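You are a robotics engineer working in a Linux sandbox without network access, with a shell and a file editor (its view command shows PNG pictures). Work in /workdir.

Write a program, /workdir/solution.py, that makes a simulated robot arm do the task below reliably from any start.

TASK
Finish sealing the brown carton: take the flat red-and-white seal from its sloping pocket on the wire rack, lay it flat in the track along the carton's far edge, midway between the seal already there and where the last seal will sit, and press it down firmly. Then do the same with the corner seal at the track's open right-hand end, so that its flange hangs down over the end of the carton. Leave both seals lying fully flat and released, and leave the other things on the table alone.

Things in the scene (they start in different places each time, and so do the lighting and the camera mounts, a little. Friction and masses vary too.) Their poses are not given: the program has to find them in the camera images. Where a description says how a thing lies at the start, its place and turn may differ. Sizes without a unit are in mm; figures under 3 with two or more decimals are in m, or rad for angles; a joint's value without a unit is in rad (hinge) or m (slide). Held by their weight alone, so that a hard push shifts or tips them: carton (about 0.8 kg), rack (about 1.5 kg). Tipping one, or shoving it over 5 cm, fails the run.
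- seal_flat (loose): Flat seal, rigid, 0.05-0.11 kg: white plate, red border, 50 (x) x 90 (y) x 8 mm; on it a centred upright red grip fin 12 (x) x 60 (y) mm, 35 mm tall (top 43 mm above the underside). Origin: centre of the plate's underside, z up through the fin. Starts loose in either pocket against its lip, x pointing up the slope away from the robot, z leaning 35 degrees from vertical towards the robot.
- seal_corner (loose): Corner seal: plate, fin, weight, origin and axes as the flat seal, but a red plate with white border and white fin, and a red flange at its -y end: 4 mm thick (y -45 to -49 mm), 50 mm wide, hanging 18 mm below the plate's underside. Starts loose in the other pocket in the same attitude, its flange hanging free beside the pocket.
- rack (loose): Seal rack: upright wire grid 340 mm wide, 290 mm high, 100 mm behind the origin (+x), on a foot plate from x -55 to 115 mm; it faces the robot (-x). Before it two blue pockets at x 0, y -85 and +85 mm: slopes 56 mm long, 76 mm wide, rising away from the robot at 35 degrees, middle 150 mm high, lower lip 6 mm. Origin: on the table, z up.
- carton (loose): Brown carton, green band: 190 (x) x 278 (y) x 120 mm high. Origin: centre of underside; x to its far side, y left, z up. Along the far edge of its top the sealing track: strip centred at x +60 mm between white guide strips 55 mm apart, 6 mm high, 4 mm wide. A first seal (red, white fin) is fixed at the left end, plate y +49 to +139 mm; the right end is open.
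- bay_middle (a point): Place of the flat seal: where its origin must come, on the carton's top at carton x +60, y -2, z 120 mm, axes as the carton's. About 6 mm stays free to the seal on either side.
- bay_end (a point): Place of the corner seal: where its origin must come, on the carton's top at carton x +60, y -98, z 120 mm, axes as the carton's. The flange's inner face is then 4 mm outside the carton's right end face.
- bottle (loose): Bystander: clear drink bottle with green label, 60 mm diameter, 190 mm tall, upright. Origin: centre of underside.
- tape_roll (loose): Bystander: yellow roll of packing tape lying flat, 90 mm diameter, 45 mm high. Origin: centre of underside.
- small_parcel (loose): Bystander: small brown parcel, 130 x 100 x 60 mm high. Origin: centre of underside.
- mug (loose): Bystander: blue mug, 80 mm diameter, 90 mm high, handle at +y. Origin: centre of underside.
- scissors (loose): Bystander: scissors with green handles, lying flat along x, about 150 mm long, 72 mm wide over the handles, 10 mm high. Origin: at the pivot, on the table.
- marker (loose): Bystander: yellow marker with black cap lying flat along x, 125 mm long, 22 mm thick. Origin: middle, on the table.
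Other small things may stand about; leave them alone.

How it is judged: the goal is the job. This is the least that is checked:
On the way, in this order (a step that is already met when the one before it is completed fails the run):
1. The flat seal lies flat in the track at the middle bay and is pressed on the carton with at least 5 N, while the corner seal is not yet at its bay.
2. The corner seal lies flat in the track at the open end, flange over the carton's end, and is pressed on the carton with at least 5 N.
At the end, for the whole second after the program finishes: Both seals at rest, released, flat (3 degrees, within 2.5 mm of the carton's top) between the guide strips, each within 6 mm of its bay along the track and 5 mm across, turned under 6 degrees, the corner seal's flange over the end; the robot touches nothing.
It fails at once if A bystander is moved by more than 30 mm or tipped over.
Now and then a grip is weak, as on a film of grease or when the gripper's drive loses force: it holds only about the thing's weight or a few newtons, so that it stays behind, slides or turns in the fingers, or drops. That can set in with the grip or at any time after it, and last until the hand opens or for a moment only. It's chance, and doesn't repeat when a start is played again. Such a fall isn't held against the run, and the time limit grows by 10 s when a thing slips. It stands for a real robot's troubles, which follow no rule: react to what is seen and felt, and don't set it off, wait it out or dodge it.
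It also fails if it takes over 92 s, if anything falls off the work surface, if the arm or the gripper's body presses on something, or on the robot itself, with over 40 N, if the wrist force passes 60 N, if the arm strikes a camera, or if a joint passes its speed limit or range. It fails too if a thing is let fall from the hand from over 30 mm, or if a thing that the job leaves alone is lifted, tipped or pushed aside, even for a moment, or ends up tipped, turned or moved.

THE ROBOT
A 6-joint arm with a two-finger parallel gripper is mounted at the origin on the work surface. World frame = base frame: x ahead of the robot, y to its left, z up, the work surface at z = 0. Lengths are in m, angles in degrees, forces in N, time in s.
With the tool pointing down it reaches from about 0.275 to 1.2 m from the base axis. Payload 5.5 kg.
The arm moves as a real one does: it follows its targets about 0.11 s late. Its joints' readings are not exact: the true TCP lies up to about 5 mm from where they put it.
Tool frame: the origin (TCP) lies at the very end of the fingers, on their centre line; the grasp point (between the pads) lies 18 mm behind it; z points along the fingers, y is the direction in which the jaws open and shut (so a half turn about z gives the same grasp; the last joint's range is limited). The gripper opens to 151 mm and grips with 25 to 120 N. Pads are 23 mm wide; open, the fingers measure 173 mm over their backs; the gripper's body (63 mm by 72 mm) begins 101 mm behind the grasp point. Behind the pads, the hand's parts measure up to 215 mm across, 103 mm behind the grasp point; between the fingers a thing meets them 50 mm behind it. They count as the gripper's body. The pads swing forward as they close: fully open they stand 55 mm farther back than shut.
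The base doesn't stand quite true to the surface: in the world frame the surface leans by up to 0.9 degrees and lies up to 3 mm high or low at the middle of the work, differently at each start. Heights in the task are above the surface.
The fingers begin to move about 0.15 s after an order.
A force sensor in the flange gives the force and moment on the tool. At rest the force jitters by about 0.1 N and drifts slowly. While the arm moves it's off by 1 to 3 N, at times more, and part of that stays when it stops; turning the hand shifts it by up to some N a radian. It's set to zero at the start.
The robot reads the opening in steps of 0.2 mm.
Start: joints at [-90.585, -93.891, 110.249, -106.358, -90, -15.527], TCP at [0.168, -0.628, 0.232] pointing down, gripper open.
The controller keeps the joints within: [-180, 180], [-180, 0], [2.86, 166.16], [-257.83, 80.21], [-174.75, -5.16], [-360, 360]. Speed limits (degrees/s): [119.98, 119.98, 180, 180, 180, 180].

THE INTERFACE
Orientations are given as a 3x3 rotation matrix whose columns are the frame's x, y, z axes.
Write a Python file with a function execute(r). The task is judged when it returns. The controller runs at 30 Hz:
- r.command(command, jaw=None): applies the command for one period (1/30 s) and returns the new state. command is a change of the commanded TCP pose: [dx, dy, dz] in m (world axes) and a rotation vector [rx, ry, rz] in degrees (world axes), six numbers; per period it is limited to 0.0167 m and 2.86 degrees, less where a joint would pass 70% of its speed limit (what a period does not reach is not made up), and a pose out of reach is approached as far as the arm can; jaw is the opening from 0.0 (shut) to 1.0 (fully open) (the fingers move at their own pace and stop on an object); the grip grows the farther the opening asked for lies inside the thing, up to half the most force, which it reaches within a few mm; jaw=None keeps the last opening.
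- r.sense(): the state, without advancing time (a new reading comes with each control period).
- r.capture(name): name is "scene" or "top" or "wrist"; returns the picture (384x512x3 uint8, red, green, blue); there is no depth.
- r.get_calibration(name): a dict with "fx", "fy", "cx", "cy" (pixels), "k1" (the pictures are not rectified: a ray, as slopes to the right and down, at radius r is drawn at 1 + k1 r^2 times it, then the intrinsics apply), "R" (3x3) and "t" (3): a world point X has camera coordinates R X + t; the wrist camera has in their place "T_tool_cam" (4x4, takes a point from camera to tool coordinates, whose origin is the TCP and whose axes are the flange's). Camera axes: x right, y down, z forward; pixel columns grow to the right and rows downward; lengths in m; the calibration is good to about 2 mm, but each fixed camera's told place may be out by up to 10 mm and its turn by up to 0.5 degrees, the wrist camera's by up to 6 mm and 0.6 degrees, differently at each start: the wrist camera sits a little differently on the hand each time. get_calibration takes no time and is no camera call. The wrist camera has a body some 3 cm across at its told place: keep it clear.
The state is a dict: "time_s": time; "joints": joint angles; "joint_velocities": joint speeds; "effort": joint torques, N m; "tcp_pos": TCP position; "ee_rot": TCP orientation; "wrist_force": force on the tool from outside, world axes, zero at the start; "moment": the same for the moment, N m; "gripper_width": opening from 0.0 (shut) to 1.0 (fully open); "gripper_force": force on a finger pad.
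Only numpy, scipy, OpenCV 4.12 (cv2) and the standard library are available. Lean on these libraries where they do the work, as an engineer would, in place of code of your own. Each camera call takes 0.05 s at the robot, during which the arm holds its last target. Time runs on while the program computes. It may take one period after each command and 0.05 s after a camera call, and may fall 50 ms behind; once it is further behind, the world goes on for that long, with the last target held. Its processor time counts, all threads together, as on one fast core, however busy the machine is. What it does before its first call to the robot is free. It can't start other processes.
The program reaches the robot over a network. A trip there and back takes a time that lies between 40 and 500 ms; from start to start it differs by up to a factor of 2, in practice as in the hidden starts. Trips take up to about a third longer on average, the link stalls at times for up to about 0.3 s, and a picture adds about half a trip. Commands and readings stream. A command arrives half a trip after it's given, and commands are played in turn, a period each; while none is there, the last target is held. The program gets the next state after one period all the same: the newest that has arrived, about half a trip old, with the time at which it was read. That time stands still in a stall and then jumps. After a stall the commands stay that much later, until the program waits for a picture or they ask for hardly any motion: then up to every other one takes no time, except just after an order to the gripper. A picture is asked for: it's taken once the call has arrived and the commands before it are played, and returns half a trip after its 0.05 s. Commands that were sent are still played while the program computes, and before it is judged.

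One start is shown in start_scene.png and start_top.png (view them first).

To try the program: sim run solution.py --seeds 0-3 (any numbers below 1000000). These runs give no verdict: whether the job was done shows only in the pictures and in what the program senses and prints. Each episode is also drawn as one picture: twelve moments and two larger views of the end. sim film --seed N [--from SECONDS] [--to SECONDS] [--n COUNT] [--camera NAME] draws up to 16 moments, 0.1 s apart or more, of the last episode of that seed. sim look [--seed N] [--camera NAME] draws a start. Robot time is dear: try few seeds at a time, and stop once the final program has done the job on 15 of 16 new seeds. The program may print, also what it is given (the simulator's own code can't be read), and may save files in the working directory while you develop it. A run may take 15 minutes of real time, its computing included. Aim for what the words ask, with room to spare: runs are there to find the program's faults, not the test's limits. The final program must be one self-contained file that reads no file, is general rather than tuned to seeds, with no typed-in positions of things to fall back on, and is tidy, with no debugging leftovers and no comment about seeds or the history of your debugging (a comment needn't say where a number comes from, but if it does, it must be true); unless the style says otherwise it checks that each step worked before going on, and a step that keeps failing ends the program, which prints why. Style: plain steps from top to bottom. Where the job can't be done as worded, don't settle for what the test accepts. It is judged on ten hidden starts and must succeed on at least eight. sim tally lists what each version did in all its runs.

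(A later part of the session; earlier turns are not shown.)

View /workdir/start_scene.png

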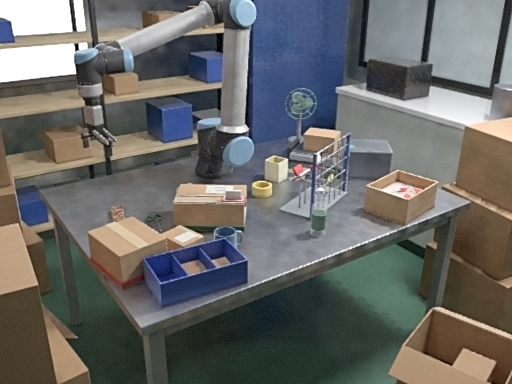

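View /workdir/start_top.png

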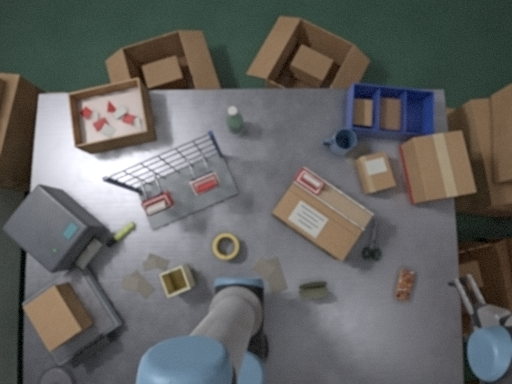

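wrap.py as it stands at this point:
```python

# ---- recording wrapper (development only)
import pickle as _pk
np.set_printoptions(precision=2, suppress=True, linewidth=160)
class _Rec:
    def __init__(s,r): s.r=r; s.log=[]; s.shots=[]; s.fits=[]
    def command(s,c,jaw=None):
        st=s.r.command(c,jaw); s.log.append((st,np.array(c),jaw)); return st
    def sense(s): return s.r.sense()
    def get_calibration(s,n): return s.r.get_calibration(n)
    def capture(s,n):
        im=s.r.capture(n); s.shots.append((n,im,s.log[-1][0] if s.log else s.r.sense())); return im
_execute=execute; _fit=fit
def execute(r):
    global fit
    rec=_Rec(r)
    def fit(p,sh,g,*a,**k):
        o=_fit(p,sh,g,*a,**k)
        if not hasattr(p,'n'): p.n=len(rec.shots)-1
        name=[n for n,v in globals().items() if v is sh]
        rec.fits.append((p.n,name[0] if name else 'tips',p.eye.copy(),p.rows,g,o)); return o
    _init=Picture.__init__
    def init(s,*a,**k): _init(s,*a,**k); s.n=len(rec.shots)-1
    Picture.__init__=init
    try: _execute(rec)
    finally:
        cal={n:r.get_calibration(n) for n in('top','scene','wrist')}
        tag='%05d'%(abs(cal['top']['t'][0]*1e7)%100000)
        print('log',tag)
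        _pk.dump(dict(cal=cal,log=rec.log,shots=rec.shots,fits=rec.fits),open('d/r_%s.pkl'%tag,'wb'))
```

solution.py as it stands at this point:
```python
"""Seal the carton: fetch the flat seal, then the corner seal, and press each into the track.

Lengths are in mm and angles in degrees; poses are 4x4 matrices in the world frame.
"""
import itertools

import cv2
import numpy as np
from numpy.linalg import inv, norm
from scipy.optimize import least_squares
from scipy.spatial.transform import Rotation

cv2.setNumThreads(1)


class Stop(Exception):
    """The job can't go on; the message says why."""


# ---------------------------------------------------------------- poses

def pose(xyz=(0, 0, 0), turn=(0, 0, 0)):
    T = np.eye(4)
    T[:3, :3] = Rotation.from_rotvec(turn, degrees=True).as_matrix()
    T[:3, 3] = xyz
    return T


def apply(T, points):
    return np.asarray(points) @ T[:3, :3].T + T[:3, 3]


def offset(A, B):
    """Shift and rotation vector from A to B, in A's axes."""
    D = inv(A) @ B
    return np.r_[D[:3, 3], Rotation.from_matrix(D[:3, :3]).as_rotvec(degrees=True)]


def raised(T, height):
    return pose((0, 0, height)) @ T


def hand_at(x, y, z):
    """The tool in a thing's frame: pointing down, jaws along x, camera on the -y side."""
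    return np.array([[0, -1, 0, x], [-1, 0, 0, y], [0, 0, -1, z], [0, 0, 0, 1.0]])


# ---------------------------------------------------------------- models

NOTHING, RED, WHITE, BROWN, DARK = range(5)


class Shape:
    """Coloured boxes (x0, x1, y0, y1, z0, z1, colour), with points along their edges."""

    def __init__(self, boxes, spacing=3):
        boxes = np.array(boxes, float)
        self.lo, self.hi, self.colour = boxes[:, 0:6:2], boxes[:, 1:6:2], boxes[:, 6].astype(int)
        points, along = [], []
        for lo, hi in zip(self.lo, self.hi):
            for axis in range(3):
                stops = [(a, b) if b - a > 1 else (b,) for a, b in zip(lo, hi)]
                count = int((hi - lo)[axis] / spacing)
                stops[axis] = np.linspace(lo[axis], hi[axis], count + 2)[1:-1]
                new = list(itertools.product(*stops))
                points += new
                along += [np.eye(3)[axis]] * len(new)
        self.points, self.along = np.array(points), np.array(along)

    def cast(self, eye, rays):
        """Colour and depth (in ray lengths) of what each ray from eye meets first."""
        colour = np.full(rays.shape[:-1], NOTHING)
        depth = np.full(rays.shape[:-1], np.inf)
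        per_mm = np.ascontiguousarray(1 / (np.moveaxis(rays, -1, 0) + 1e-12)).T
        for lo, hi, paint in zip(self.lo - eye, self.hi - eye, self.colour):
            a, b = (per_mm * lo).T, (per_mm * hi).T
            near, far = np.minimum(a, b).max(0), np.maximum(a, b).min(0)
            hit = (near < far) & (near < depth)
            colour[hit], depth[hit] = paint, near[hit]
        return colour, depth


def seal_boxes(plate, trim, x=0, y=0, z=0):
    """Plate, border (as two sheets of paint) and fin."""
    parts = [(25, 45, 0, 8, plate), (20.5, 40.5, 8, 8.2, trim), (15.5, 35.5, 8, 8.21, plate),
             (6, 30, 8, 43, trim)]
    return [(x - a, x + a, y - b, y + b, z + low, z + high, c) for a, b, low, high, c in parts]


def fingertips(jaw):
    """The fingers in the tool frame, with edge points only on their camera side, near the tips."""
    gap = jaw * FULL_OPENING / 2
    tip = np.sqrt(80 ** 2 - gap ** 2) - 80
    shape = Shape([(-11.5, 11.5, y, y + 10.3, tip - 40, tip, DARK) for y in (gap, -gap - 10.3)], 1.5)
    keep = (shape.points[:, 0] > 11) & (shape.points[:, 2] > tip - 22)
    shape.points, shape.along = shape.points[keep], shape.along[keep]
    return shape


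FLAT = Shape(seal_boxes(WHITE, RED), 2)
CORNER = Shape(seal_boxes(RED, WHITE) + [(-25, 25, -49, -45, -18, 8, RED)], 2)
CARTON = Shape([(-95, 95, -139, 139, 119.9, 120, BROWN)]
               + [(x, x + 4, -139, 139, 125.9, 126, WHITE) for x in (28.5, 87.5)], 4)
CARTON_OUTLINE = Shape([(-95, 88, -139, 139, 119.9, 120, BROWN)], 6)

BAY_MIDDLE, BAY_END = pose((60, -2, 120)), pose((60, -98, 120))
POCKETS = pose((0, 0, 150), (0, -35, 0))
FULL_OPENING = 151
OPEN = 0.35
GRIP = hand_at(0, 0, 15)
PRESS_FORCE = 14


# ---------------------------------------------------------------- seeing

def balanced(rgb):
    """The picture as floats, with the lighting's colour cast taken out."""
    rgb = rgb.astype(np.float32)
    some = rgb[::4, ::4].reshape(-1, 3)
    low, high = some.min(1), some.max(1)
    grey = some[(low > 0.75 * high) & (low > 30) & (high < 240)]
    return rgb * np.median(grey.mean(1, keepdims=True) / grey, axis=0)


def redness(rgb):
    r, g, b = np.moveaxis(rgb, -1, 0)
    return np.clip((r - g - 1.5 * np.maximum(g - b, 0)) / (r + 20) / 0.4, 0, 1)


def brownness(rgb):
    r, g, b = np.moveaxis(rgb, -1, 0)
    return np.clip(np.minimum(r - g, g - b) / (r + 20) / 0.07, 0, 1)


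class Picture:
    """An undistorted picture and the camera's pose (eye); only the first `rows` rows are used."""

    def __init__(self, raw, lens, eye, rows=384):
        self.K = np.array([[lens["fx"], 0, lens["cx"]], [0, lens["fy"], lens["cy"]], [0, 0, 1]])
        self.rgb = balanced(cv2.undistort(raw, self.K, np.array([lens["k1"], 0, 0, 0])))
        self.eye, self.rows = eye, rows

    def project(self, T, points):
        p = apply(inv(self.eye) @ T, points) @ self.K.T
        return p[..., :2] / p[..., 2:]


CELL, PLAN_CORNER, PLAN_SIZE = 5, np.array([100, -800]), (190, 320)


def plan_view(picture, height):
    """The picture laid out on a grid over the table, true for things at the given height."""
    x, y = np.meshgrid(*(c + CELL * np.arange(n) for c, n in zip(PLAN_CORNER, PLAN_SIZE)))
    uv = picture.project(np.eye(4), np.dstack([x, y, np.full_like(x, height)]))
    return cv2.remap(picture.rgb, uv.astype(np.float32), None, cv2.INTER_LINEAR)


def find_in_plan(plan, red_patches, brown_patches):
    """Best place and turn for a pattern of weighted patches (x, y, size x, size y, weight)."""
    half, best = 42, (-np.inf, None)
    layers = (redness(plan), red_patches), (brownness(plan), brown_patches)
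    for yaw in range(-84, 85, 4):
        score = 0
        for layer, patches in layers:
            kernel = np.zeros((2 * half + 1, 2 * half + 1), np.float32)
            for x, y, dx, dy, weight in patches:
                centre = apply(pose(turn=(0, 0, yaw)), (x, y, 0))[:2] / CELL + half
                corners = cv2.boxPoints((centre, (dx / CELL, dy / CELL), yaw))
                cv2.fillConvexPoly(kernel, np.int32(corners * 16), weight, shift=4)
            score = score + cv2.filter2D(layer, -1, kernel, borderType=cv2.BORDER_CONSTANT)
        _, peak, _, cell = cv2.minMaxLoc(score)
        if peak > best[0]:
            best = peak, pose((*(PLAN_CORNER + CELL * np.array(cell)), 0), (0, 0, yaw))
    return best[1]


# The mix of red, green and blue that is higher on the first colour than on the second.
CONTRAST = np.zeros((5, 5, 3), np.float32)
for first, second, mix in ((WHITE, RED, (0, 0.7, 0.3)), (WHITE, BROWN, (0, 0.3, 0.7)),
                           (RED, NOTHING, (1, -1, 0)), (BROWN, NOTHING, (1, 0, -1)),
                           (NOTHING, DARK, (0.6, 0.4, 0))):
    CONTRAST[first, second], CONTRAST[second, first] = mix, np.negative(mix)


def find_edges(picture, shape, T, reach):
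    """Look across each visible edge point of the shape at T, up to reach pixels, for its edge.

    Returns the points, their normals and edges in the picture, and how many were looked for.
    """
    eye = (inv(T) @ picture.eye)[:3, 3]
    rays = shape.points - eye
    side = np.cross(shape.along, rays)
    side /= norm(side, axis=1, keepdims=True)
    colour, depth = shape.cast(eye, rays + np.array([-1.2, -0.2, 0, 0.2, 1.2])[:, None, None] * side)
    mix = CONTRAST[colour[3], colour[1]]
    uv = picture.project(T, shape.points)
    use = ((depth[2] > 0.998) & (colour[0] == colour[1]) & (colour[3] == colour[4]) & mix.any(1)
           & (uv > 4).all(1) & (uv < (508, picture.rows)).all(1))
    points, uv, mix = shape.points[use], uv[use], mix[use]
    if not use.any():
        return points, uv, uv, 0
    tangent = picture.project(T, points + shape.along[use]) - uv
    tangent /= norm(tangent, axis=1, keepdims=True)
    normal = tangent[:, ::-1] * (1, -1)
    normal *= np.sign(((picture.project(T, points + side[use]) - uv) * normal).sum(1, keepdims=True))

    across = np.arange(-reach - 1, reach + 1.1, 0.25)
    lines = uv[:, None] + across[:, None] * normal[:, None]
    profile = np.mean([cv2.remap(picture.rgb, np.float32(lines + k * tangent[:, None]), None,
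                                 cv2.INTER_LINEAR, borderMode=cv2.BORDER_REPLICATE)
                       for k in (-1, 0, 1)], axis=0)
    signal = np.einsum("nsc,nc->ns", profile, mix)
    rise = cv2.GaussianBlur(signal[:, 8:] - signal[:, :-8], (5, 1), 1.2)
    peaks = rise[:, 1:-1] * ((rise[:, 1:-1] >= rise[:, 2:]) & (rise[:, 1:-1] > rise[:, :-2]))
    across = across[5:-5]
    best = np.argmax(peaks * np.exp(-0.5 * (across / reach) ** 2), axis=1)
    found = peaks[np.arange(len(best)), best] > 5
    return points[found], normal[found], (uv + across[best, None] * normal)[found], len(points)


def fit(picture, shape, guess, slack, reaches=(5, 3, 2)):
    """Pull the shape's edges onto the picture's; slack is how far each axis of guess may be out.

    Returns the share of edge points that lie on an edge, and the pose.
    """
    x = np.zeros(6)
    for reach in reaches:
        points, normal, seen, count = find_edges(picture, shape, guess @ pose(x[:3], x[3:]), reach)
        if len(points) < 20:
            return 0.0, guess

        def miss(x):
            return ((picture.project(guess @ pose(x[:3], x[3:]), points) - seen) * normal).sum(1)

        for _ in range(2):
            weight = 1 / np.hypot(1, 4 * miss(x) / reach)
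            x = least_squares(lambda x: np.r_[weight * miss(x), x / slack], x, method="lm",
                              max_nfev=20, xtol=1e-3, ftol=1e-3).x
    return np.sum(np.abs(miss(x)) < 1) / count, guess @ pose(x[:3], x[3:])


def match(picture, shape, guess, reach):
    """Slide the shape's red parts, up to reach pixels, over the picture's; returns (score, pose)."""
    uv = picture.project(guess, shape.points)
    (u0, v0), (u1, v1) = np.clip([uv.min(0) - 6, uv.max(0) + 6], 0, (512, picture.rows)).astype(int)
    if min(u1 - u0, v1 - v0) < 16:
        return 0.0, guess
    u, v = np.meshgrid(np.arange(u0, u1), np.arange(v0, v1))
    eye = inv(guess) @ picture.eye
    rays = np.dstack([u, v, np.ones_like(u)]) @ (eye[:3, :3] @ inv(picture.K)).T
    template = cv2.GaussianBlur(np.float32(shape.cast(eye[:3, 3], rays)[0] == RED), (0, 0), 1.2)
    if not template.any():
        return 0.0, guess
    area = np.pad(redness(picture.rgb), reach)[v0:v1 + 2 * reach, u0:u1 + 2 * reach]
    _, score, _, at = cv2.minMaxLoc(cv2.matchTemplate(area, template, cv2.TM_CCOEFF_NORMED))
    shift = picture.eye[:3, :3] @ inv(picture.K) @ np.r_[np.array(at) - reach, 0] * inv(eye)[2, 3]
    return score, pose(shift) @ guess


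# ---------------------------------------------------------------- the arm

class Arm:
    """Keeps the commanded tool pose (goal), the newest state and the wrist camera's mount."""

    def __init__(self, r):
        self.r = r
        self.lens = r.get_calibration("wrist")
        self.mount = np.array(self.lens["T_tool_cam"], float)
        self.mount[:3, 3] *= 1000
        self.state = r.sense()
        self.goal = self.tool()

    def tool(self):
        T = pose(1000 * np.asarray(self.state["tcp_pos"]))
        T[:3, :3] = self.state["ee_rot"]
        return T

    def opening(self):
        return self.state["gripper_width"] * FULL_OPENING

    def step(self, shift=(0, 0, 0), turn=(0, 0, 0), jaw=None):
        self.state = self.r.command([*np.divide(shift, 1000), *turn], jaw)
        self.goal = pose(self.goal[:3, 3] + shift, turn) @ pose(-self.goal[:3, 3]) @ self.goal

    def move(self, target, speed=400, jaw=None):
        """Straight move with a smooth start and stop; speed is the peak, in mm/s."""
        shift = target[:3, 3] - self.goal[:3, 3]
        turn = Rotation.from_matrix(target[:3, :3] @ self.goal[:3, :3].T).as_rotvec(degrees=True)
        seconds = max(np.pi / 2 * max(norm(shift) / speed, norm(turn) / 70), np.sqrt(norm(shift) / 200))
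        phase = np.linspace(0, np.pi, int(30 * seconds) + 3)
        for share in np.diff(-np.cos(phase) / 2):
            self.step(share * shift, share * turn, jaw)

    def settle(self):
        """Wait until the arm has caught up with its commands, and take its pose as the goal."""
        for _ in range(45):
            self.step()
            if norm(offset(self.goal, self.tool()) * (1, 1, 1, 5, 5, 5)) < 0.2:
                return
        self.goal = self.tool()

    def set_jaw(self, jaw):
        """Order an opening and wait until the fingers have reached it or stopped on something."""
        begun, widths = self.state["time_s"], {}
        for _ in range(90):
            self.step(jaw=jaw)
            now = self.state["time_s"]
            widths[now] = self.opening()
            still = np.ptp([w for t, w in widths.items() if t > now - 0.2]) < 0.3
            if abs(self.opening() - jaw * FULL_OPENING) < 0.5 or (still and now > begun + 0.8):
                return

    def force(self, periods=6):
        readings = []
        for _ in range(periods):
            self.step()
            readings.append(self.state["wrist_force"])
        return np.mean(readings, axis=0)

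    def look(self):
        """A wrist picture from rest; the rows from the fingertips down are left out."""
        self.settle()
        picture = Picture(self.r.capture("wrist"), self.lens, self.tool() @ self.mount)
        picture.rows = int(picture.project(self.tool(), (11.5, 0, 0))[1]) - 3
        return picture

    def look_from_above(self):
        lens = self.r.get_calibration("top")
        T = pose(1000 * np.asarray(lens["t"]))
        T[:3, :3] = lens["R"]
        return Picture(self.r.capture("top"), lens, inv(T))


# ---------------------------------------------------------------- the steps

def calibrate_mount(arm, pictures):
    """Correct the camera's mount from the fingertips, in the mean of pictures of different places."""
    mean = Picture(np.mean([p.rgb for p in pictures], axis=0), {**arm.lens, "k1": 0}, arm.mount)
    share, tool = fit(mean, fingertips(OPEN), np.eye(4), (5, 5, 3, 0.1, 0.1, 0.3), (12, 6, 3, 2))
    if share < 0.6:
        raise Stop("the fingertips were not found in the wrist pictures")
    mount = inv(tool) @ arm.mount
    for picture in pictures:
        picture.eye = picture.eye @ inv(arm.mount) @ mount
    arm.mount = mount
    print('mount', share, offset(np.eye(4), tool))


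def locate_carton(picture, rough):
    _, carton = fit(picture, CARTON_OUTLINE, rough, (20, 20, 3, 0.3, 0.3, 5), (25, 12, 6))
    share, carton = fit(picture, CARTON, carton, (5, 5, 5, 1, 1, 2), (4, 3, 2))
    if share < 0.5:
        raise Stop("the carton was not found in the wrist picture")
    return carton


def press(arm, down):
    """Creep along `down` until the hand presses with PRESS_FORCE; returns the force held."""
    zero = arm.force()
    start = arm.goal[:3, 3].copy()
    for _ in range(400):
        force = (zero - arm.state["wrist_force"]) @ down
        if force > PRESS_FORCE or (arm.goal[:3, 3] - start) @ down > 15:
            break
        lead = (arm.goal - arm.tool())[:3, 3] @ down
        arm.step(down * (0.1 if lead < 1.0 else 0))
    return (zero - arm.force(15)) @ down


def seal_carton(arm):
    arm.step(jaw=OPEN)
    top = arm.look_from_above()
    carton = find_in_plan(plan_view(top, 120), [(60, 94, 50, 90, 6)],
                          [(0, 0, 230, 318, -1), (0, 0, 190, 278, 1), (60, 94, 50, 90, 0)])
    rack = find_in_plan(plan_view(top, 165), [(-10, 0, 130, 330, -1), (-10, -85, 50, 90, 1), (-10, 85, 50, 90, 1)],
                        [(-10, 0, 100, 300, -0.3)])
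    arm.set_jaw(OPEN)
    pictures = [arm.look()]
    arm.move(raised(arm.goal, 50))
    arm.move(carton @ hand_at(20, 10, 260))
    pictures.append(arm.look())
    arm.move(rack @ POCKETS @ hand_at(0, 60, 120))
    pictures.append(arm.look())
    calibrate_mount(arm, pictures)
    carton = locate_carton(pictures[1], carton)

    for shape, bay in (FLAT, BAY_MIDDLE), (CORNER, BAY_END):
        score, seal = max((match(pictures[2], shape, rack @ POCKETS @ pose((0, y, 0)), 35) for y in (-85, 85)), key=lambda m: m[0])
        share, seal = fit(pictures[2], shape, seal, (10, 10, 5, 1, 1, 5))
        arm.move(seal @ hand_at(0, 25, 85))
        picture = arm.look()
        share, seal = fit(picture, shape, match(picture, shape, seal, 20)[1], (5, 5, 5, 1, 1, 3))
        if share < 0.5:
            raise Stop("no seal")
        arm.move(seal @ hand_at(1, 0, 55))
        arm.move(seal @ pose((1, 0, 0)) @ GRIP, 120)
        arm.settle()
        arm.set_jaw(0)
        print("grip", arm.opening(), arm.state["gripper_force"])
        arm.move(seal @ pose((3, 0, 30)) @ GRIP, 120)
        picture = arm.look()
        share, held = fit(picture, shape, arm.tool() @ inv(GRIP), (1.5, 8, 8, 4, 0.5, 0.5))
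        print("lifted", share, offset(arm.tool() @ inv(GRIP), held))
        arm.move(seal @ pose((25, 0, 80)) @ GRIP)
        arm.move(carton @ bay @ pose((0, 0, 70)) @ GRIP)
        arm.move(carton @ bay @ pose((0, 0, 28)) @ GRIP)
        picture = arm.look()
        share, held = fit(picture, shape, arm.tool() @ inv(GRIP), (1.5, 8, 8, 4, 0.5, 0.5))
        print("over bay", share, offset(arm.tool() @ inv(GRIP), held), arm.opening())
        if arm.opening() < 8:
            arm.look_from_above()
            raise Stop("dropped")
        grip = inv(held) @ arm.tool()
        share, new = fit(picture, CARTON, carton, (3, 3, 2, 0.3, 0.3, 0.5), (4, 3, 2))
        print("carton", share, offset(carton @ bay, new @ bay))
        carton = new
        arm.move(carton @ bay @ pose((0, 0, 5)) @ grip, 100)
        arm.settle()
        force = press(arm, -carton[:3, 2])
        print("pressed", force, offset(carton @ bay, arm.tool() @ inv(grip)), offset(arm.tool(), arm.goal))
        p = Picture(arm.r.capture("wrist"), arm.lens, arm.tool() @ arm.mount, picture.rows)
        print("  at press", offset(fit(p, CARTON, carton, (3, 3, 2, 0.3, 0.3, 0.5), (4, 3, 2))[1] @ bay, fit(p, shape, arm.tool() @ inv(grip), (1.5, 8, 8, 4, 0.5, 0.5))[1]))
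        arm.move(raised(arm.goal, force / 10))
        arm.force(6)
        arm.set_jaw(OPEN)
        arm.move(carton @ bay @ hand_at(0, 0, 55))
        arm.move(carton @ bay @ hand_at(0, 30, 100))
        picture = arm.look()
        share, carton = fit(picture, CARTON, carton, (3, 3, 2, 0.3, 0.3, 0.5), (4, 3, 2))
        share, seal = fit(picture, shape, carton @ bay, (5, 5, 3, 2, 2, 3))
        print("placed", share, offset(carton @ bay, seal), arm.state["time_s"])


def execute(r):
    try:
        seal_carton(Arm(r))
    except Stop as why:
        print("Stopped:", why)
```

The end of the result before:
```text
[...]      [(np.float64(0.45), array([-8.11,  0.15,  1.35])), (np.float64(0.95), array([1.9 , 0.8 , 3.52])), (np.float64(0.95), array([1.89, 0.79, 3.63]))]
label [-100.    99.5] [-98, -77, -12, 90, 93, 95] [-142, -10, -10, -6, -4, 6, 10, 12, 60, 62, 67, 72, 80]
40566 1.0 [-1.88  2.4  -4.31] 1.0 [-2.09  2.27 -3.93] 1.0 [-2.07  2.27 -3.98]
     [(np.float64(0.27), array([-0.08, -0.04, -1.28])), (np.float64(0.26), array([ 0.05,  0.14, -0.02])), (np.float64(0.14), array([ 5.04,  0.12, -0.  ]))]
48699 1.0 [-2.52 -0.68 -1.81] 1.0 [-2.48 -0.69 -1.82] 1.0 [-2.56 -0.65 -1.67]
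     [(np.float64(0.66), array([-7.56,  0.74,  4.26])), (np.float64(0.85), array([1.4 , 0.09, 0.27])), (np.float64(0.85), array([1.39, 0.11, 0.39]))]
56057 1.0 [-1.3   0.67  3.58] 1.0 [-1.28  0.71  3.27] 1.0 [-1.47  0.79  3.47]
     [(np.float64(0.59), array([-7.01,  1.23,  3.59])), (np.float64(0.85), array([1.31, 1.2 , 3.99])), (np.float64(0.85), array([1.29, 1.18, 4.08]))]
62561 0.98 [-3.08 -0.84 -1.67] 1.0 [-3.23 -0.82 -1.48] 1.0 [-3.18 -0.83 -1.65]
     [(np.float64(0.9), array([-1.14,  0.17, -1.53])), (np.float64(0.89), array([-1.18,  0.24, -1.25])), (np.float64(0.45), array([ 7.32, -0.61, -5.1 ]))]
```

```bash
cd /workdir; python3 - <<'E'
s=open('solution.py').read()
head=s[:s.index("# ---------------------------------------------------------------- the arm")]

head=head.replace('''

# ---------------------------------------------------------------- poses
''','''

class Slip(Exception):
    """The seal is no longer in the hand."""


# ---------------------------------------------------------------- poses
''')
head=head.replace('''def raised(T, height):
    return pose((0, 0, height)) @ T
''','''def raised(T, height):
    return pose((0, 0, height)) @ T


def turned(point, turn):
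    """A turn about an axis through point."""
    return pose(point, turn) @ pose(np.negative(point))


def lean(T):
    """Angle between T's z axis and straight up."""
    return np.degrees(np.arccos(np.clip(T[2, 2], -1, 1)))
''')
head=head.replace('''            colour[hit], depth[hit] = paint, near[hit]
        return colour, depth
''','''            colour[hit], depth[hit] = paint, near[hit]
        return colour, depth

    def lowest(self, T):
        return apply(T, self.points)[:, 2].min()

    def touches(self, points):
        return ((points[:, None] > self.lo) & (points[:, None] < self.hi)).all(2).any()
''')
a=head.index("FLAT = Shape(");b=head.index("# ---------------------------------------------------------------- seeing")
head=head[:a]+'''def hand_points(opening):
    """Points on the outline of the fingers, their links, the body and the camera (tool frame)."""
    pads, links = opening / 2 + 11, opening / 2 + 36
    return Shape([(-12, 12, -pads, pads, -35, 0, DARK), (-22, 22, -links, links, -120, -35, DARK),
                  (-45, 45, -45, 45, -330, -120, DARK), (75, 125, -10, 45, -250, -200, DARK)], 8).points


FLAT = Shape(seal_boxes(WHITE, RED), 2)
CORNER = Shape(seal_boxes(RED, WHITE) + [(-25, 25, -49, -45, -18, 8, RED)], 2)
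CARTON = Shape([(-95, 95, -139, 139, 119.9, 120, BROWN)]
               + [(x, x + 4, -139, 139, 125.9, 126, WHITE) for x in (28.5, 87.5)], 4)
CARTON_OUTLINE = Shape([(-95, 91, -139, 139, 119.9, 120, BROWN)], 6)
CARTON_KEEP_OUT = Shape([(-98, 98, -142, 142, 0, 122, BROWN), (50, 70, 60, 128, 120, 166, RED)])
RACK_KEEP_OUT = Shape([(85, 115, -185, 185, 0, 300, DARK)]
                      + [(-35, 100, y - 45, y + 45, 120, 175, DARK) for y in (-85, 85)])

BAY_MIDDLE, BAY_END = pose((60, -2, 120)), pose((60, -98, 120))
POCKETS = [pose((0, y, 150), (0, -35, 0)) for y in (-85, 85)]
FIN_TOP = 43

FULL_OPENING = 151
OPEN = 0.3                      # jaw order for going down around a fin
FIN_GRIP = hand_at(0, 0, 14)    # the tool in the seal's frame
TRAVEL_HEIGHT = 230             # the empty hand passes over seals and bottle
CARRY_HEIGHT = 205              # so does a carried seal's lowest point
TOUCH_FORCE, PRESS_FORCE = 4, 13
TRIES = 5


'''+head[b:]

a=head.index("class Picture:");b=head.index("CELL, PLAN_CORNER")
head=head[:a]+'''class Picture:
    """An undistorted picture and the camera's pose (eye); only the first `rows` rows are used."""

    def __init__(self, raw, lens, eye, rows=384):
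        self.K = np.array([[lens["fx"], 0, lens["cx"]], [0, lens["fy"], lens["cy"]], [0, 0, 1]])
        self.rgb = balanced(cv2.undistort(raw, self.K, np.array([lens["k1"], 0, 0, 0])))
        self.red = redness(self.rgb)
        self.covered = np.zeros(self.red.shape, np.uint8)
        self.eye, self.rows = eye, rows

    def project(self, T, points):
        p = apply(inv(self.eye) @ T, points) @ self.K.T
        return p[..., :2] / p[..., 2:]

    def point_at(self, pixel, height):
        """The point at the given height that is seen at pixel."""
        ray = self.eye[:3, :3] @ inv(self.K) @ (*pixel, 1)
        return self.eye[:3, 3] + ray * (height - self.eye[2, 3]) / ray[2]

    def cover(self, shape, T):
        """From now on, look for nothing where the shape at T is in the way."""
        outline = cv2.convexHull(np.int32(self.project(T, shape.points)))
        cv2.fillConvexPoly(self.covered, outline, 1)
        cv2.polylines(self.covered, [outline], True, 1, 3)


'''+head[b:]

a=head.index("def find_in_plan");b=head.index("# The mix of red")
head=head[:a]+'''def find_in_plan(plan, red_patches, brown_patches, count):
    """The best poses, best first, for a pattern of patches (x, y, size x, size y, weight)."""
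    half, yaws, scores = 46, range(-84, 85, 4), []
    layers = (redness(plan), red_patches), (brownness(plan), brown_patches)
    for yaw in yaws:
        score = 0
        for layer, patches in layers:
            kernel = np.zeros((2 * half + 1, 2 * half + 1), np.float32)
            for x, y, dx, dy, weight in patches:
                centre = apply(pose(turn=(0, 0, yaw)), (x, y, 0))[:2] / CELL + half
                corners = cv2.boxPoints((centre, (dx / CELL, dy / CELL), yaw))
                cv2.fillConvexPoly(kernel, np.int32(corners * 16), weight, shift=4)
            score = score + cv2.filter2D(layer, -1, kernel, borderType=cv2.BORDER_CONSTANT)
        scores.append(score)
    best, best_yaw, poses = np.max(scores, axis=0), np.argmax(scores, axis=0), []
    for _ in range(count):
        i, j = cv2.minMaxLoc(best)[3]
        poses.append(pose((*(PLAN_CORNER + CELL * np.array([i, j])), 0), (0, 0, yaws[best_yaw[j, i]])))
        cv2.circle(best, (i, j), 15, float(best.min()), -1)
    return poses


'''+head[b:]
head=head.replace('''    points, uv, mix = shape.points[use], uv[use], mix[use]
''','''    use[use] = picture.covered[tuple(np.int32(uv[use, ::-1]).T)] == 0
    points, uv, mix = shape.points[use], uv[use], mix[use]
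''')
head=head.replace("np.pad(redness(picture.rgb), reach)","np.pad(picture.red, reach)")
head=head.rstrip()+'''


def recognise(picture, shape, guesses, reach, slack):
    """The seal's pose, from the guesses that match best, or None if it isn't there."""
    matches = sorted((match(picture, shape, guess, reach) for guess in guesses), key=lambda m: -m[0])
    best, seal = 1.25, None
    for _, start in matches[:5]:
        share, T = fit(picture, shape, start, slack)
        likeness = match(picture, shape, T, 1)[0]
        if share > 0.5 and likeness > 0.65 and share + likeness > best:
            best, seal = share + likeness, T
    return seal


'''
open('head.py','w').write(head)
E
cat > tail.py <<'E'
# ---------------------------------------------------------------- the arm

class Arm:
    """Keeps the commanded tool pose (goal), the newest state and the wrist camera's mount."""

    def __init__(self, r):
        self.r = r
        self.lens = r.get_calibration("wrist")
        self.mount = np.array(self.lens["T_tool_cam"], float)
        self.mount[:3, 3] *= 1000
        self.state = r.sense()
        self.goal = self.tool()
        self.holding = False

    def tool(self):
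        T = pose(1000 * np.asarray(self.state["tcp_pos"]))
        T[:3, :3] = self.state["ee_rot"]
        return T

    def opening(self):
        return self.state["gripper_width"] * FULL_OPENING

    def step(self, shift=(0, 0, 0), turn=(0, 0, 0), jaw=None):
        """One control period; raises Slip if the fingers have shut where a seal should be."""
        self.state = self.r.command([*np.divide(shift, 1000), *turn], jaw)
        self.goal = pose(shift) @ turned(self.goal[:3, 3], turn) @ self.goal
        if self.holding and self.opening() < 2.5:
            self.holding = False
            raise Slip

    def move(self, target, speed=400, jaw=None):
        """Straight move with a smooth start and stop; speed is the peak, in mm/s."""
        shift = target[:3, 3] - self.goal[:3, 3]
        turn = Rotation.from_matrix(target[:3, :3] @ self.goal[:3, :3].T).as_rotvec(degrees=True)
        seconds = max(np.pi / 2 * max(norm(shift) / speed, norm(turn) / 70), np.sqrt(norm(shift) / 200))
        phase = np.linspace(0, np.pi, int(30 * seconds) + 3)
        for share in np.diff(-np.cos(phase) / 2):
            self.step(share * shift, share * turn, jaw)

    def travel(self, target, jaw=None):
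        """Up to the travel height, over, and down to the target."""
        for T in self.goal, target:
            self.move(raised(T, max(TRAVEL_HEIGHT - T[2, 3], 0)), jaw=jaw)
        self.move(target, 200)

    def settle(self):
        """Wait until the arm has caught up with its commands; if it never does, go on from there."""
        for _ in range(45):
            self.step()
            if norm(offset(self.goal, self.tool()) * (1, 1, 1, 5, 5, 5)) < 0.2:
                return
        self.goal = self.tool()

    def set_jaw(self, jaw):
        """Order an opening and wait until the fingers have reached it or stopped on something."""
        self.holding = False
        begun, widths = self.state["time_s"], {}
        for _ in range(90):
            self.step(jaw=jaw)
            now = self.state["time_s"]
            widths[now] = self.opening()
            still = np.ptp([w for t, w in widths.items() if t > now - 0.3]) < 0.5
            stopped = still and (self.state["gripper_force"] > 40 or now > begun + 1.5)
            if stopped or abs(self.opening() - jaw * FULL_OPENING) < 0.5:
                return

    def force(self, periods):
        readings = []
        for _ in range(periods):
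            self.step()
            readings.append(self.state["wrist_force"])
        return np.mean(readings, axis=0)

    def push(self, direction, expected, beyond, force):
        """Creep on until something resists with `force`, and hold; returns the force held.

        Contact is expected after `expected` mm and given up `beyond` mm later. The commands never
        run more than a little ahead of the newest reading, which bounds the force however late
        the readings come. At the end the load is taken off again.
        """
        self.settle()
        zero, start = self.force(4), self.goal[:3, 3].copy()
        for _ in range(900):
            felt = (zero - self.state["wrist_force"]) @ direction
            left = expected - (self.goal[:3, 3] - start) @ direction
            if felt > force or left < -beyond:
                break
            lead = (self.goal - self.tool())[:3, 3] @ direction
            allowed = np.clip(0.25 * abs(left), 1.0, 2.5) + max(felt, 0) / 20
            self.step(direction * np.clip(allowed - lead, 0, 0.1 if felt > 2.5 else 0.4))
        self.force(8)
        held = (zero - self.force(int(force))) @ direction
        self.move(pose(-direction * max(held, 0) / 10) @ self.goal)
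        return held

    def look(self):
        """A wrist picture from rest; the rows from the fingertips down are left out."""
        self.settle()
        picture = Picture(self.r.capture("wrist"), self.lens, self.tool() @ self.mount)
        picture.rows = int(picture.project(self.tool(), (11.5, 0, 0))[1]) - 3
        return picture

    def look_from_above(self):
        lens = self.r.get_calibration("top")
        T = pose(1000 * np.asarray(lens["t"]))
        T[:3, :3] = lens["R"]
        return Picture(self.r.capture("top"), lens, inv(T))


# ---------------------------------------------------------------- finding things

class Scene:
    """Where the carton and the rack are, and the last seen pose of each seal."""

    def __init__(self, top):
        self.carton = find_in_plan(plan_view(top, 120), [(0, 0, 260, 340, -4), (60, 94, 60, 100, 4)],
                                   [(0, 0, 230, 318, -1), (0, 0, 190, 278, 1), (60, 94, 50, 90, 0),
                                    (-45, 35, 65, 90, -1)], 1)[0]
        racks = find_in_plan(plan_view(top, 165),
                             [(-10, 0, 130, 330, -1), (-10, -85, 50, 90, 1), (-10, 85, 50, 90, 1)],
                             [(-10, 0, 100, 300, -0.3)], 6)
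        best = 1.4
        self.seals = None
        for rack, (one, other) in itertools.product(racks, itertools.permutations(POCKETS)):
            flat_score, flat = match(top, FLAT, rack @ one, 5)
            corner_score, corner = match(top, CORNER, rack @ other, 5)
            if flat_score + corner_score > best:
                best, self.rack, self.seals = flat_score + corner_score, rack, {FLAT: flat, CORNER: corner}
        if self.seals is None:
            raise Stop("the rack with its two seals was not found in the top picture")

    def find_carton(self, picture):
        _, rough = fit(picture, CARTON_OUTLINE, self.carton, (20, 20, 0.3, 0.1, 0.1, 5), (25, 12, 6))
        share, self.carton = max((fit(picture, CARTON, rough @ pose((x, 0, 0)), (5, 5, 5, 1, 1, 2), (4, 3, 2))
                                  for x in (-4, 0, 4)), key=lambda f: f[0])
        if share < 0.55:
            raise Stop("the carton was not found in the wrist picture")

    def refine_carton(self, picture):
        share, carton = fit(picture, CARTON, self.carton, (3, 3, 1, 0.2, 0.2, 0.3), (4, 3, 2))
        if share > 0.6:
            self.carton = carton

    def on_carton(self, point):
        x, y, z = apply(inv(self.carton), point)
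        return abs(x) < 105 and abs(y) < 150 and z > 90

    def pocket_at(self, point):
        for pocket in POCKETS:
            if norm(apply(inv(self.rack @ pocket), point)) < 50:
                return self.rack @ pocket
        return None

    def view_of(self, point, height):
        """An upright hand pose, clear of the rack's grid, that shows the point above the fingertips."""
        x, y, z = apply(inv(self.carton), point)
        view = self.carton @ hand_at(x, y + 20, height)
        x, y, _ = apply(inv(self.rack), view[:3, 3])
        return pose(self.rack[:3, 0] * (min(-x, 0) if abs(y) < 260 and height < 330 else 0)) @ view


def calibrate_mount(arm, pictures):
    """Correct the camera's mount from the fingertips, in the mean of pictures of different places."""
    mean = Picture(np.mean([p.rgb for p in pictures], axis=0), {**arm.lens, "k1": 0}, arm.mount)
    share, tool = max((fit(mean, fingertips(OPEN), pose((x, y, 0)), (5, 5, 3, 0.1, 0.1, 0.3), (8, 4, 2))
                       for x in (-4, 4) for y in (-4, 0, 4)), key=lambda f: f[0])
    if share < 0.6:
        raise Stop("the fingertips were not found in the wrist pictures")
    mount = inv(tool) @ arm.mount
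    for picture in pictures:
        picture.eye = picture.eye @ inv(arm.mount) @ mount
    arm.mount = mount


def resting_poses(scene, shape, point, floor):
    """The ways a fallen seal can lie, around point, on a level surface at height floor."""
    upright = (-11.3 if shape is CORNER else 0, 0, 0)
    poses = []
    for tilt in upright, (0, 118.5, 0), (0, -118.5, 0), (113.2, 0, 0), (-113.2, 0, 0):
        for yaw in range(0, 360 if shape is CORNER else 180, 12):
            T = pose(point, (0, 0, yaw)) @ pose(turn=tilt) @ pose((0, 0, -15))
            poses.append(raised(T, floor - shape.lowest(T)))
    return poses


def search_picture(scene, shape, picture, near):
    """Try the picture's red patches, nearest first, as the seal in a pocket, on the carton or on the table."""
    taken = [scene.seals[CORNER if shape is FLAT else FLAT], scene.carton @ pose((60, 94, 120))]
    red = np.uint8(picture.red > 0.35)
    red[picture.rows:] = 0
    for T in taken:
        cv2.fillConvexPoly(red, cv2.convexHull(np.int32(picture.project(T, FLAT.points))), 0)
    red = cv2.morphologyEx(cv2.morphologyEx(red, cv2.MORPH_OPEN, np.ones((2, 2))), cv2.MORPH_CLOSE, np.ones((9, 9)))
    _, _, stats, centres = cv2.connectedComponentsWithStats(red)
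    patches = [c for c, area in zip(centres[1:], stats[1:, cv2.CC_STAT_AREA]) if area > 80]
    for patch in sorted(patches, key=lambda c: norm((picture.point_at(c, 70) - near)[:2]))[:3]:
        floor = scene.carton[2, 3]
        guesses = resting_poses(scene, shape, picture.point_at(patch, floor + 20), floor)
        if scene.on_carton(picture.point_at(patch, floor + 140)):
            guesses = resting_poses(scene, shape, picture.point_at(patch, floor + 140), floor + 120)
        pocket = scene.pocket_at(picture.point_at(patch, 165))
        if pocket is not None:
            guesses += [pocket @ pose(turn=(0, 0, yaw)) for yaw in range(-30, 31, 10)]
        seal = recognise(picture, shape, guesses, 14, (10, 10, 3, 2, 2, 8))
        if seal is not None:
            return seal
    return None


def look_closely(arm, scene, shape):
    """Look at the seal where it's thought to be; returns its pose, or None if it isn't there."""
    guess = scene.seals[shape]
    if scene.pocket_at(guess[:3, 3]) is not None:
        arm.travel(guess @ hand_at(0, 25, 95), OPEN)
    else:
        arm.travel(scene.view_of(guess[:3, 3], TRAVEL_HEIGHT), OPEN)
    picture = arm.look()
    guesses = [guess @ pose(turn=(0, 0, yaw)) for yaw in (-6, 0, 6)]
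    seal = recognise(picture, shape, guesses, 35, (5, 5, 4, 1, 1, 4))
    if seal is None:
        seal = search_picture(scene, shape, picture, guess[:3, 3])
    if seal is not None and scene.on_carton(seal[:3, 3]):
        picture.cover(shape, seal)
        scene.refine_carton(picture)
    return seal


def locate(arm, scene, shape, lost=False):
    """Update the seal's pose from a close look, searching from higher up if it has gone."""
    seal = None if lost else look_closely(arm, scene, shape)
    ends = scene.carton[:3, 3], scene.rack[:3, 3]
    for place in arm.goal[:3, 3].copy(), np.mean(ends, axis=0), *ends:
        if seal is not None:
            break
        arm.travel(scene.view_of(place, 340), OPEN)
        seal = search_picture(scene, shape, arm.look(), place)
        if seal is not None:
            scene.seals[shape] = seal
            seal = look_closely(arm, scene, shape)
    if seal is None:
        raise Stop("the seal can't be found")
    if shape is FLAT and seal[:3, 1] @ scene.carton[:3, 1] < 0:
        seal = seal @ pose(turn=(0, 0, 180))
    scene.seals[shape] = seal


def lies_in_bay(scene, shape, bay):
    x, y, z, *turn = offset(scene.carton @ bay, scene.seals[shape])
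    return abs(x) < 4 and abs(y) < 4 and z < 4 and norm(turn[:2]) < 4.5 and abs(turn[2]) < 4


# ---------------------------------------------------------------- handling a seal

def measure_grip(arm, shape, grip, picture):
    """The tool's pose in the held seal's frame, as seen now; None if the seal isn't recognised."""
    slack = (1.5, 6, 6, 2, 0.5, 0.5)
    expected = arm.tool() @ inv(grip)
    share, seal = fit(picture, shape, expected, slack)
    if share < 0.75:
        slipped = [arm.tool() @ turned((0, 0, -15), (0, angle, 0)) @ pose((0, 0, slide)) @ inv(grip)
                   for angle in range(-48, 49, 8) for slide in (0, 10, 20, 35)]
        seal = recognise(picture, shape, slipped, 8, (1.5, 6, 6, 6, 0.5, 0.5))
    if seal is None:
        return None
    grip = inv(seal) @ arm.tool()
    if grip[2, 3] > FIN_TOP + 4:
        raise Slip
    return grip


def choose_grip(scene, shape):
    seal = scene.seals[shape]
    if scene.pocket_at(seal[:3, 3]) is not None:
        return FIN_GRIP
    if lean(seal) < 45:
        for grip in sorted((FIN_GRIP, pose(turn=(0, 0, 180)) @ FIN_GRIP), key=lambda g: (seal @ g)[:3, 0] @ scene.carton[:3, 1]):
            points = np.vstack([apply(seal @ grip @ pose((0, 0, -back)), hand_points(OPEN * FULL_OPENING)) for back in (0, 20, 45)])
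            if not (CARTON_KEEP_OUT.touches(apply(inv(scene.carton), points)) or RACK_KEEP_OUT.touches(apply(inv(scene.rack), points))):
                return grip
    raise Stop("the seal has fallen where the hand can't take it")


def pick_up(arm, scene, shape, grip):
    """Grip the seal and draw it out; returns the grip as seen, or None if it had to be put back."""
    tool = scene.seals[shape] @ grip
    arm.travel(tool @ pose((0, 0, -42)))
    arm.move(tool, 100)
    arm.settle()
    arm.set_jaw(0)
    if arm.opening() < 2.5 or arm.state["gripper_force"] < 25:
        print("The grip is empty or weak; trying again.")
        let_go(arm)
        return None
    arm.holding = True
    arm.move(raised(tool @ pose((0, 0, -22)), 8), 120)
    seen = measure_grip(arm, shape, grip, arm.look())
    if seen is not None and norm(offset(grip, seen)) < 8:
        return seen
    print("The seal has moved in the fingers; putting it back.")
    set_down(arm, scene.seals[shape] @ (grip if seen is None else seen))
    return None


def carry(arm, shape, grip, target):
    """Take the held seal up and over to above the target pose."""
    for T in arm.goal @ inv(grip), target:
        arm.move(raised(T, max(CARRY_HEIGHT - shape.lowest(T), 0)) @ grip)


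def set_down(arm, tool):
    """Creep towards the tool pose until the seal touches down, and let go."""
    way = tool[:3, 3] - arm.goal[:3, 3]
    arm.move(pose(-way) @ tool)
    arm.push(way / norm(way), norm(way), 12, TOUCH_FORCE)
    let_go(arm)


def let_go(arm):
    arm.set_jaw(OPEN)
    arm.move(arm.goal @ pose((0, 0, -35)))


def lay_in_bay(arm, scene, shape, bay, grip):
    """Line the held seal up with its bay by sight, and set it down."""
    carry(arm, shape, grip, scene.carton @ bay)
    for lower in True, False:
        picture = arm.look()
        seen = measure_grip(arm, shape, grip, picture)
        if seen is None:
            break
        grip = seen
        picture.cover(shape, arm.tool() @ inv(grip))
        scene.refine_carton(picture)
        if lower:
            arm.move(scene.carton @ bay @ pose((0, 0, 33)) @ grip, 150)
    scene.seals[shape] = scene.carton @ bay
    tool = scene.carton @ bay @ grip
    arm.move(tool + pose((arm.goal - tool)[:3, 3] @ scene.carton[:3, 2] * scene.carton[:3, 2]) - np.eye(4))
    set_down(arm, tool)


def press(arm, scene, shape, bay):
    """Press on top of the fin with shut fingers; returns the force."""
    x, y = offset(scene.carton @ bay, scene.seals[shape])[:2]
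    above = scene.carton @ bay @ hand_at(x, y, FIN_TOP + 9)
    arm.move(raised(above, 12), jaw=0)
    arm.set_jaw(0)
    arm.move(above)
    return arm.push(above[:3, 2], 9, 8, PRESS_FORCE)


# ---------------------------------------------------------------- the job

def install(arm, scene, name, shape, bay):
    """Lay one seal in its bay and press it, looking after each step at where it lies."""
    locate(arm, scene, shape)
    for _ in range(TRIES):
        if not lies_in_bay(scene, shape, bay):
            lost = False
            try:
                grip = pick_up(arm, scene, shape, choose_grip(scene, shape))
                if grip is not None:
                    lay_in_bay(arm, scene, shape, bay, grip)
            except Slip:
                print(f"The {name} slipped out of the fingers.")
                arm.set_jaw(OPEN)
                lost = norm((arm.goal - scene.seals[shape])[:3, 3]) > 70
            locate(arm, scene, shape, lost)
        if lies_in_bay(scene, shape, bay):
            force = press(arm, scene, shape, bay)
            locate(arm, scene, shape)
            if force > 8 and lies_in_bay(scene, shape, bay):
                print(f"The {name} lies in its bay, pressed with {force:.0f} N.")
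                return
    raise Stop(f"the {name} is not pressed into its bay after {TRIES} tries")


def execute(r):
    arm = Arm(r)
    try:
        # 1. Find the carton, the rack and the seals roughly, from above.
        arm.step(jaw=OPEN)
        scene = Scene(arm.look_from_above())

        # 2. Calibrate the wrist camera on the fingertips, and measure the carton with it.
        arm.set_jaw(OPEN)
        at_start = arm.look()
        arm.move(raised(arm.goal, 40))
        arm.move(scene.carton @ hand_at(20, 10, 260))
        at_carton = arm.look()
        calibrate_mount(arm, [at_start, at_carton])
        scene.find_carton(at_carton)

        # 3. The flat seal goes in the middle of the track, then the corner seal at its end.
        install(arm, scene, "flat seal", FLAT, BAY_MIDDLE)
        install(arm, scene, "corner seal", CORNER, BAY_END)
    except Stop as why:
        print("Stopped:", why)
E
cat > wrap.py <<'E'

# ---- recording wrapper (development only)
import pickle as _pk
np.set_printoptions(precision=1, suppress=True, linewidth=160)
class _Rec:
    def __init__(s,r): s.r=r; s.log=[]; s.shots=[]; s.fits=[]; s.hook=None
    def command(s,c,jaw=None):
        if s.hook: c,jaw=s.hook(c,jaw)
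        st=s.r.command(c,jaw); s.log.append((st,np.array(c),jaw)); return st
    def sense(s): return s.r.sense()
    def get_calibration(s,n): return s.r.get_calibration(n)
    def capture(s,n):
        im=s.r.capture(n); s.shots.append((n,im,s.log[-1][0] if s.log else s.r.sense())); return im
_execute=execute; _fit=fit; _locate=locate; _mg=measure_grip; _push=Arm.push; _init=Picture.__init__
INJECT=None
def execute(r):
    global fit,locate,measure_grip
    rec=_Rec(r); now=lambda:'%5.1f #%d'%(rec.log[-1][0]['time_s'],len(rec.shots)-1)
    cal={n:r.get_calibration(n) for n in('top','scene','wrist')}
    tag='%05d'%(abs(cal['top']['t'][0]*1e7)%100000)
    def fit(p,sh,g,*a,**k):
        o=_fit(p,sh,g,*a,**k)
        name=[n for n,v in globals().items() if v is sh]
        rec.fits.append((p.n,name[0] if name else 'tips',p.eye.copy(),p.rows,g,o)); return o
    def best(names): return [round(max([f[5][0] for f in rec.fits if f[0]==len(rec.shots)-1 and f[1] in n],default=0),2).__float__() for n in names]
    def locate(arm,scene,shape,*a):
        rec.scene=scene; rec.arm=arm
        _locate(arm,scene,shape,*a)
        print(now(),'  seen',offset(scene.carton@(BAY_MIDDLE if shape is FLAT else BAY_END),scene.seals[shape]),best([('FLAT','CORNER'),('CARTON',)]))
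    def measure_grip(arm,shape,grip,p):
        g=_mg(arm,shape,grip,p)
        print(now(),'  held',None if g is None else offset(np.eye(4),FIN_GRIP@inv(g)),best([('FLAT','CORNER')]),'%.0fN'%arm.state['gripper_force']); return g
    def push(s,d,e,b,f):
        a=s.goal[:3,3].copy(); h=_push(s,d,e,b,f); print(now(),'  push %.1f N, touch %.1f mm late'%(h,(s.goal[:3,3]-a)@d-e)); return h
    Arm.push=push
    def init(s,*a,**k): _init(s,*a,**k); s.n=len(rec.shots)-1
    Picture.__init__=init
    if INJECT: INJECT(rec,tag)
    try: _execute(rec)
    finally:
        print('log',tag)
        sc=getattr(rec,'scene',None)
        _pk.dump(dict(cal=cal,log=rec.log,shots=rec.shots,fits=rec.fits,carton=sc and sc.carton,rack=sc and sc.rack,seals=sc and list(sc.seals.values())),open('d/r_%s.pkl'%tag,'wb'))
E
mkdir -p old; cp d/r_* old/
cat head.py tail.py > solution.py; cat solution.py wrap.py > dev.py; sim run dev.py --seeds 3,6,8
```

```text
seed 3: ran (55.43 s, 0.74 s of it while the program computed)
  peaks (forces smoothed over 0.04 s; joint_speed as a share of its limit): {'wrist_N': 22.48, 'joint_speed': 0.38}
  printed:
      6.6 #3   seen [-161.3  405.6   34.8   12.3  -34.    39.7] [0.88, 0.0]
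     10.4 #4   held [-0.2 -0.   0.5 -0.5 -0.3 -0.1] [0.91] 60N
     13.2 #5   held [-0.2 -0.1  0.7 -0.6 -0.4 -0.1] [0.91] 60N
     14.4 #6   held [-0.1 -0.2  0.7 -0.8 -0.5 -0.1] [0.91] 60N
     20.2 #6   push 11.2 N, touch -0.9 mm late
     22.0 #7   seen [ 1.9 -0.1 -1.4 -0.7  0.4 -0.3] [0.86, 0.88]
     26.7 #7   push 20.7 N, touch -0.0 mm late
     28.0 #8   seen [ 2.4 -0.2 -1.5 -1.1  0.8 -0.4] [0.89, 0.87]
    The flat seal lies in its bay, pressed with 21 N.
     31.1 #9   seen [-275.   629.    38.    13.5  -32.8   40.5] [0.99, 0.0]
     34.9 #10   held [ 0.2 -0.4  0.  -0.2  0.1  0. ] [0.93] 60N
     38.8 #11   held [-0.2 -0.6  1.5  0.4  0.3 -0.3] [0.95] 60N
     40.2 #12   held [-0.1 -1.   1.6 -0.8  0.3 -0.2] [0.91] 60N
     45.7 #12   push 11.7 N, touch -1.3 mm late
     47.6 #13   seen [-0.1  1.6  0.6  2.   0.4  0.5] [0.85, 0.75]
     52.4 #13   push 20.4 N, touch 0.7 mm late
     53.8 #14   seen [ 0.3  1.5 -0.3  2.3  0.4  0.5] [0.87, 0.8]
    The corner seal lies in its bay, pressed with 20 N.
    log 13070
seed 6: ran (58.31 s, 0.57 s of it while the program computed)
  peaks (forces smoothed over 0.04 s; joint_speed as a share of its limit): {'wrist_N': 21.29, 'joint_speed': 0.38}
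  printed:
      6.9 #3   seen [-234.6  289.8   35.9   14.6  -33.1   45.2] [0.96, 0.0]
     10.8 #4   held [-0.1  0.2 -0.7 -0.6 -0.3 -0.1] [0.89] 60N
     13.5 #5   held [-0.   0.  -0.6 -0.9 -0.4 -0.1] [0.88] 60N
     14.8 #6   held [ 0.  -0.  -0.8 -1.2 -0.6 -0.1] [0.91] 60N
     21.4 #6   push 10.9 N, touch 0.8 mm late
     23.2 #7   seen [ 1.6 -0.3 -2.6 -0.7  0.6 -0.1] [0.85, 0.98]
     28.3 #7   push 19.6 N, touch 1.0 mm late
     29.6 #8   seen [ 2.1 -0.2 -2.9 -1.2  0.8 -0.3] [0.87, 0.97]
    The flat seal lies in its bay, pressed with 20 N.
     32.7 #9   seen [-360.   502.7   38.9   16.2  -32.4   46.1] [0.9, 0.0]
     36.6 #10   held [-0.2 -0.4  0.2 -1.2 -0.1  0.1] [0.9] 60N
     40.2 #11   held [-0.2  0.1 -1.4 -1.1  0.   0.2] [0.97] 60N
     41.6 #12   held [-0.5 -1.   1.4 -1.8  0.   0.1] [0.99] 60N
     48.2 #12   push 10.5 N, touch -0.4 mm late
     50.1 #13   seen [ 1.5  0.9 -2.4  1.6  0.4 -0.1] [0.91, 0.96]
     55.4 #13   push 19.5 N, touch 1.4 mm late
     56.7 #14   seen [ 1.8  1.2 -2.4  1.7  0.4 -0.2] [0.94, 0.94]
    The corner seal lies in its bay, pressed with 19 N.
    log 40566
seed 8: ran (54.41 s, 0.47 s of it while the program computed)
  peaks (forces smoothed over 0.04 s; joint_speed as a share of its limit): {'wrist_N': 23.88, 'joint_speed': 0.41}
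  printed:
      6.4 #3   seen [-83.5 272.9  31.8   7.5 -35.2  29.5] [0.9, 0.0]
     10.3 #4   held [-0.1  0.1 -1.5 -0.3 -0.2 -0. ] [0.8] 60N
     12.8 #5   held [-0.  -0.  -1.4 -0.4 -0.3 -0.1] [0.92] 60N
     14.0 #6   held [-0.   0.  -1.5 -0.4 -0.3 -0.1] [0.9] 60N
     19.4 #6   push 10.1 N, touch -0.9 mm late
     21.3 #7   seen [-0.1  0.1 -1.8 -0.9  0.2 -0.8] [0.84, 0.85]
     26.1 #7   push 21.8 N, touch -0.5 mm late
     27.5 #8   seen [ 0.5 -0.1 -1.7 -1.4  0.4 -0.9] [0.84, 0.85]
    The flat seal lies in its bay, pressed with 22 N.
     30.1 #9   seen [-172.8  515.2   32.7    9.4  -34.3   30.3] [0.95, 0.0]
     34.0 #10   held [-0.1 -0.3  0.1  0.3 -0.2  0. ] [0.92] 60N
     37.2 #11   held [-0.1  0.7 -1.4  2.1 -0.1  0. ] [0.88] 60N
     38.7 #12   held [-0.2 -0.1  0.5  1.5  0.  -0.2] [0.89] 60N
     44.8 #12   push 12.4 N, touch -0.4 mm late
     46.6 #13   seen [ 0.   0.8 -1.7  1.2 -0.  -0.2] [0.98, 0.88]
     51.5 #13   push 19.2 N, touch -0.1 mm late
     52.8 #14   seen [ 0.2  0.7 -1.8  1.4  0.1 -0.1] [0.97, 0.85]
    The corner seal lies in its bay, pressed with 19 N.
    log 62561
seed 3 drawn, picture: /workdir/pics/film_14_3.png
seed 6 drawn, picture: /workdir/pics/film_14_6.png
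seed 8 drawn, picture: /workdir/pics/film_14_8.png
3 run
```

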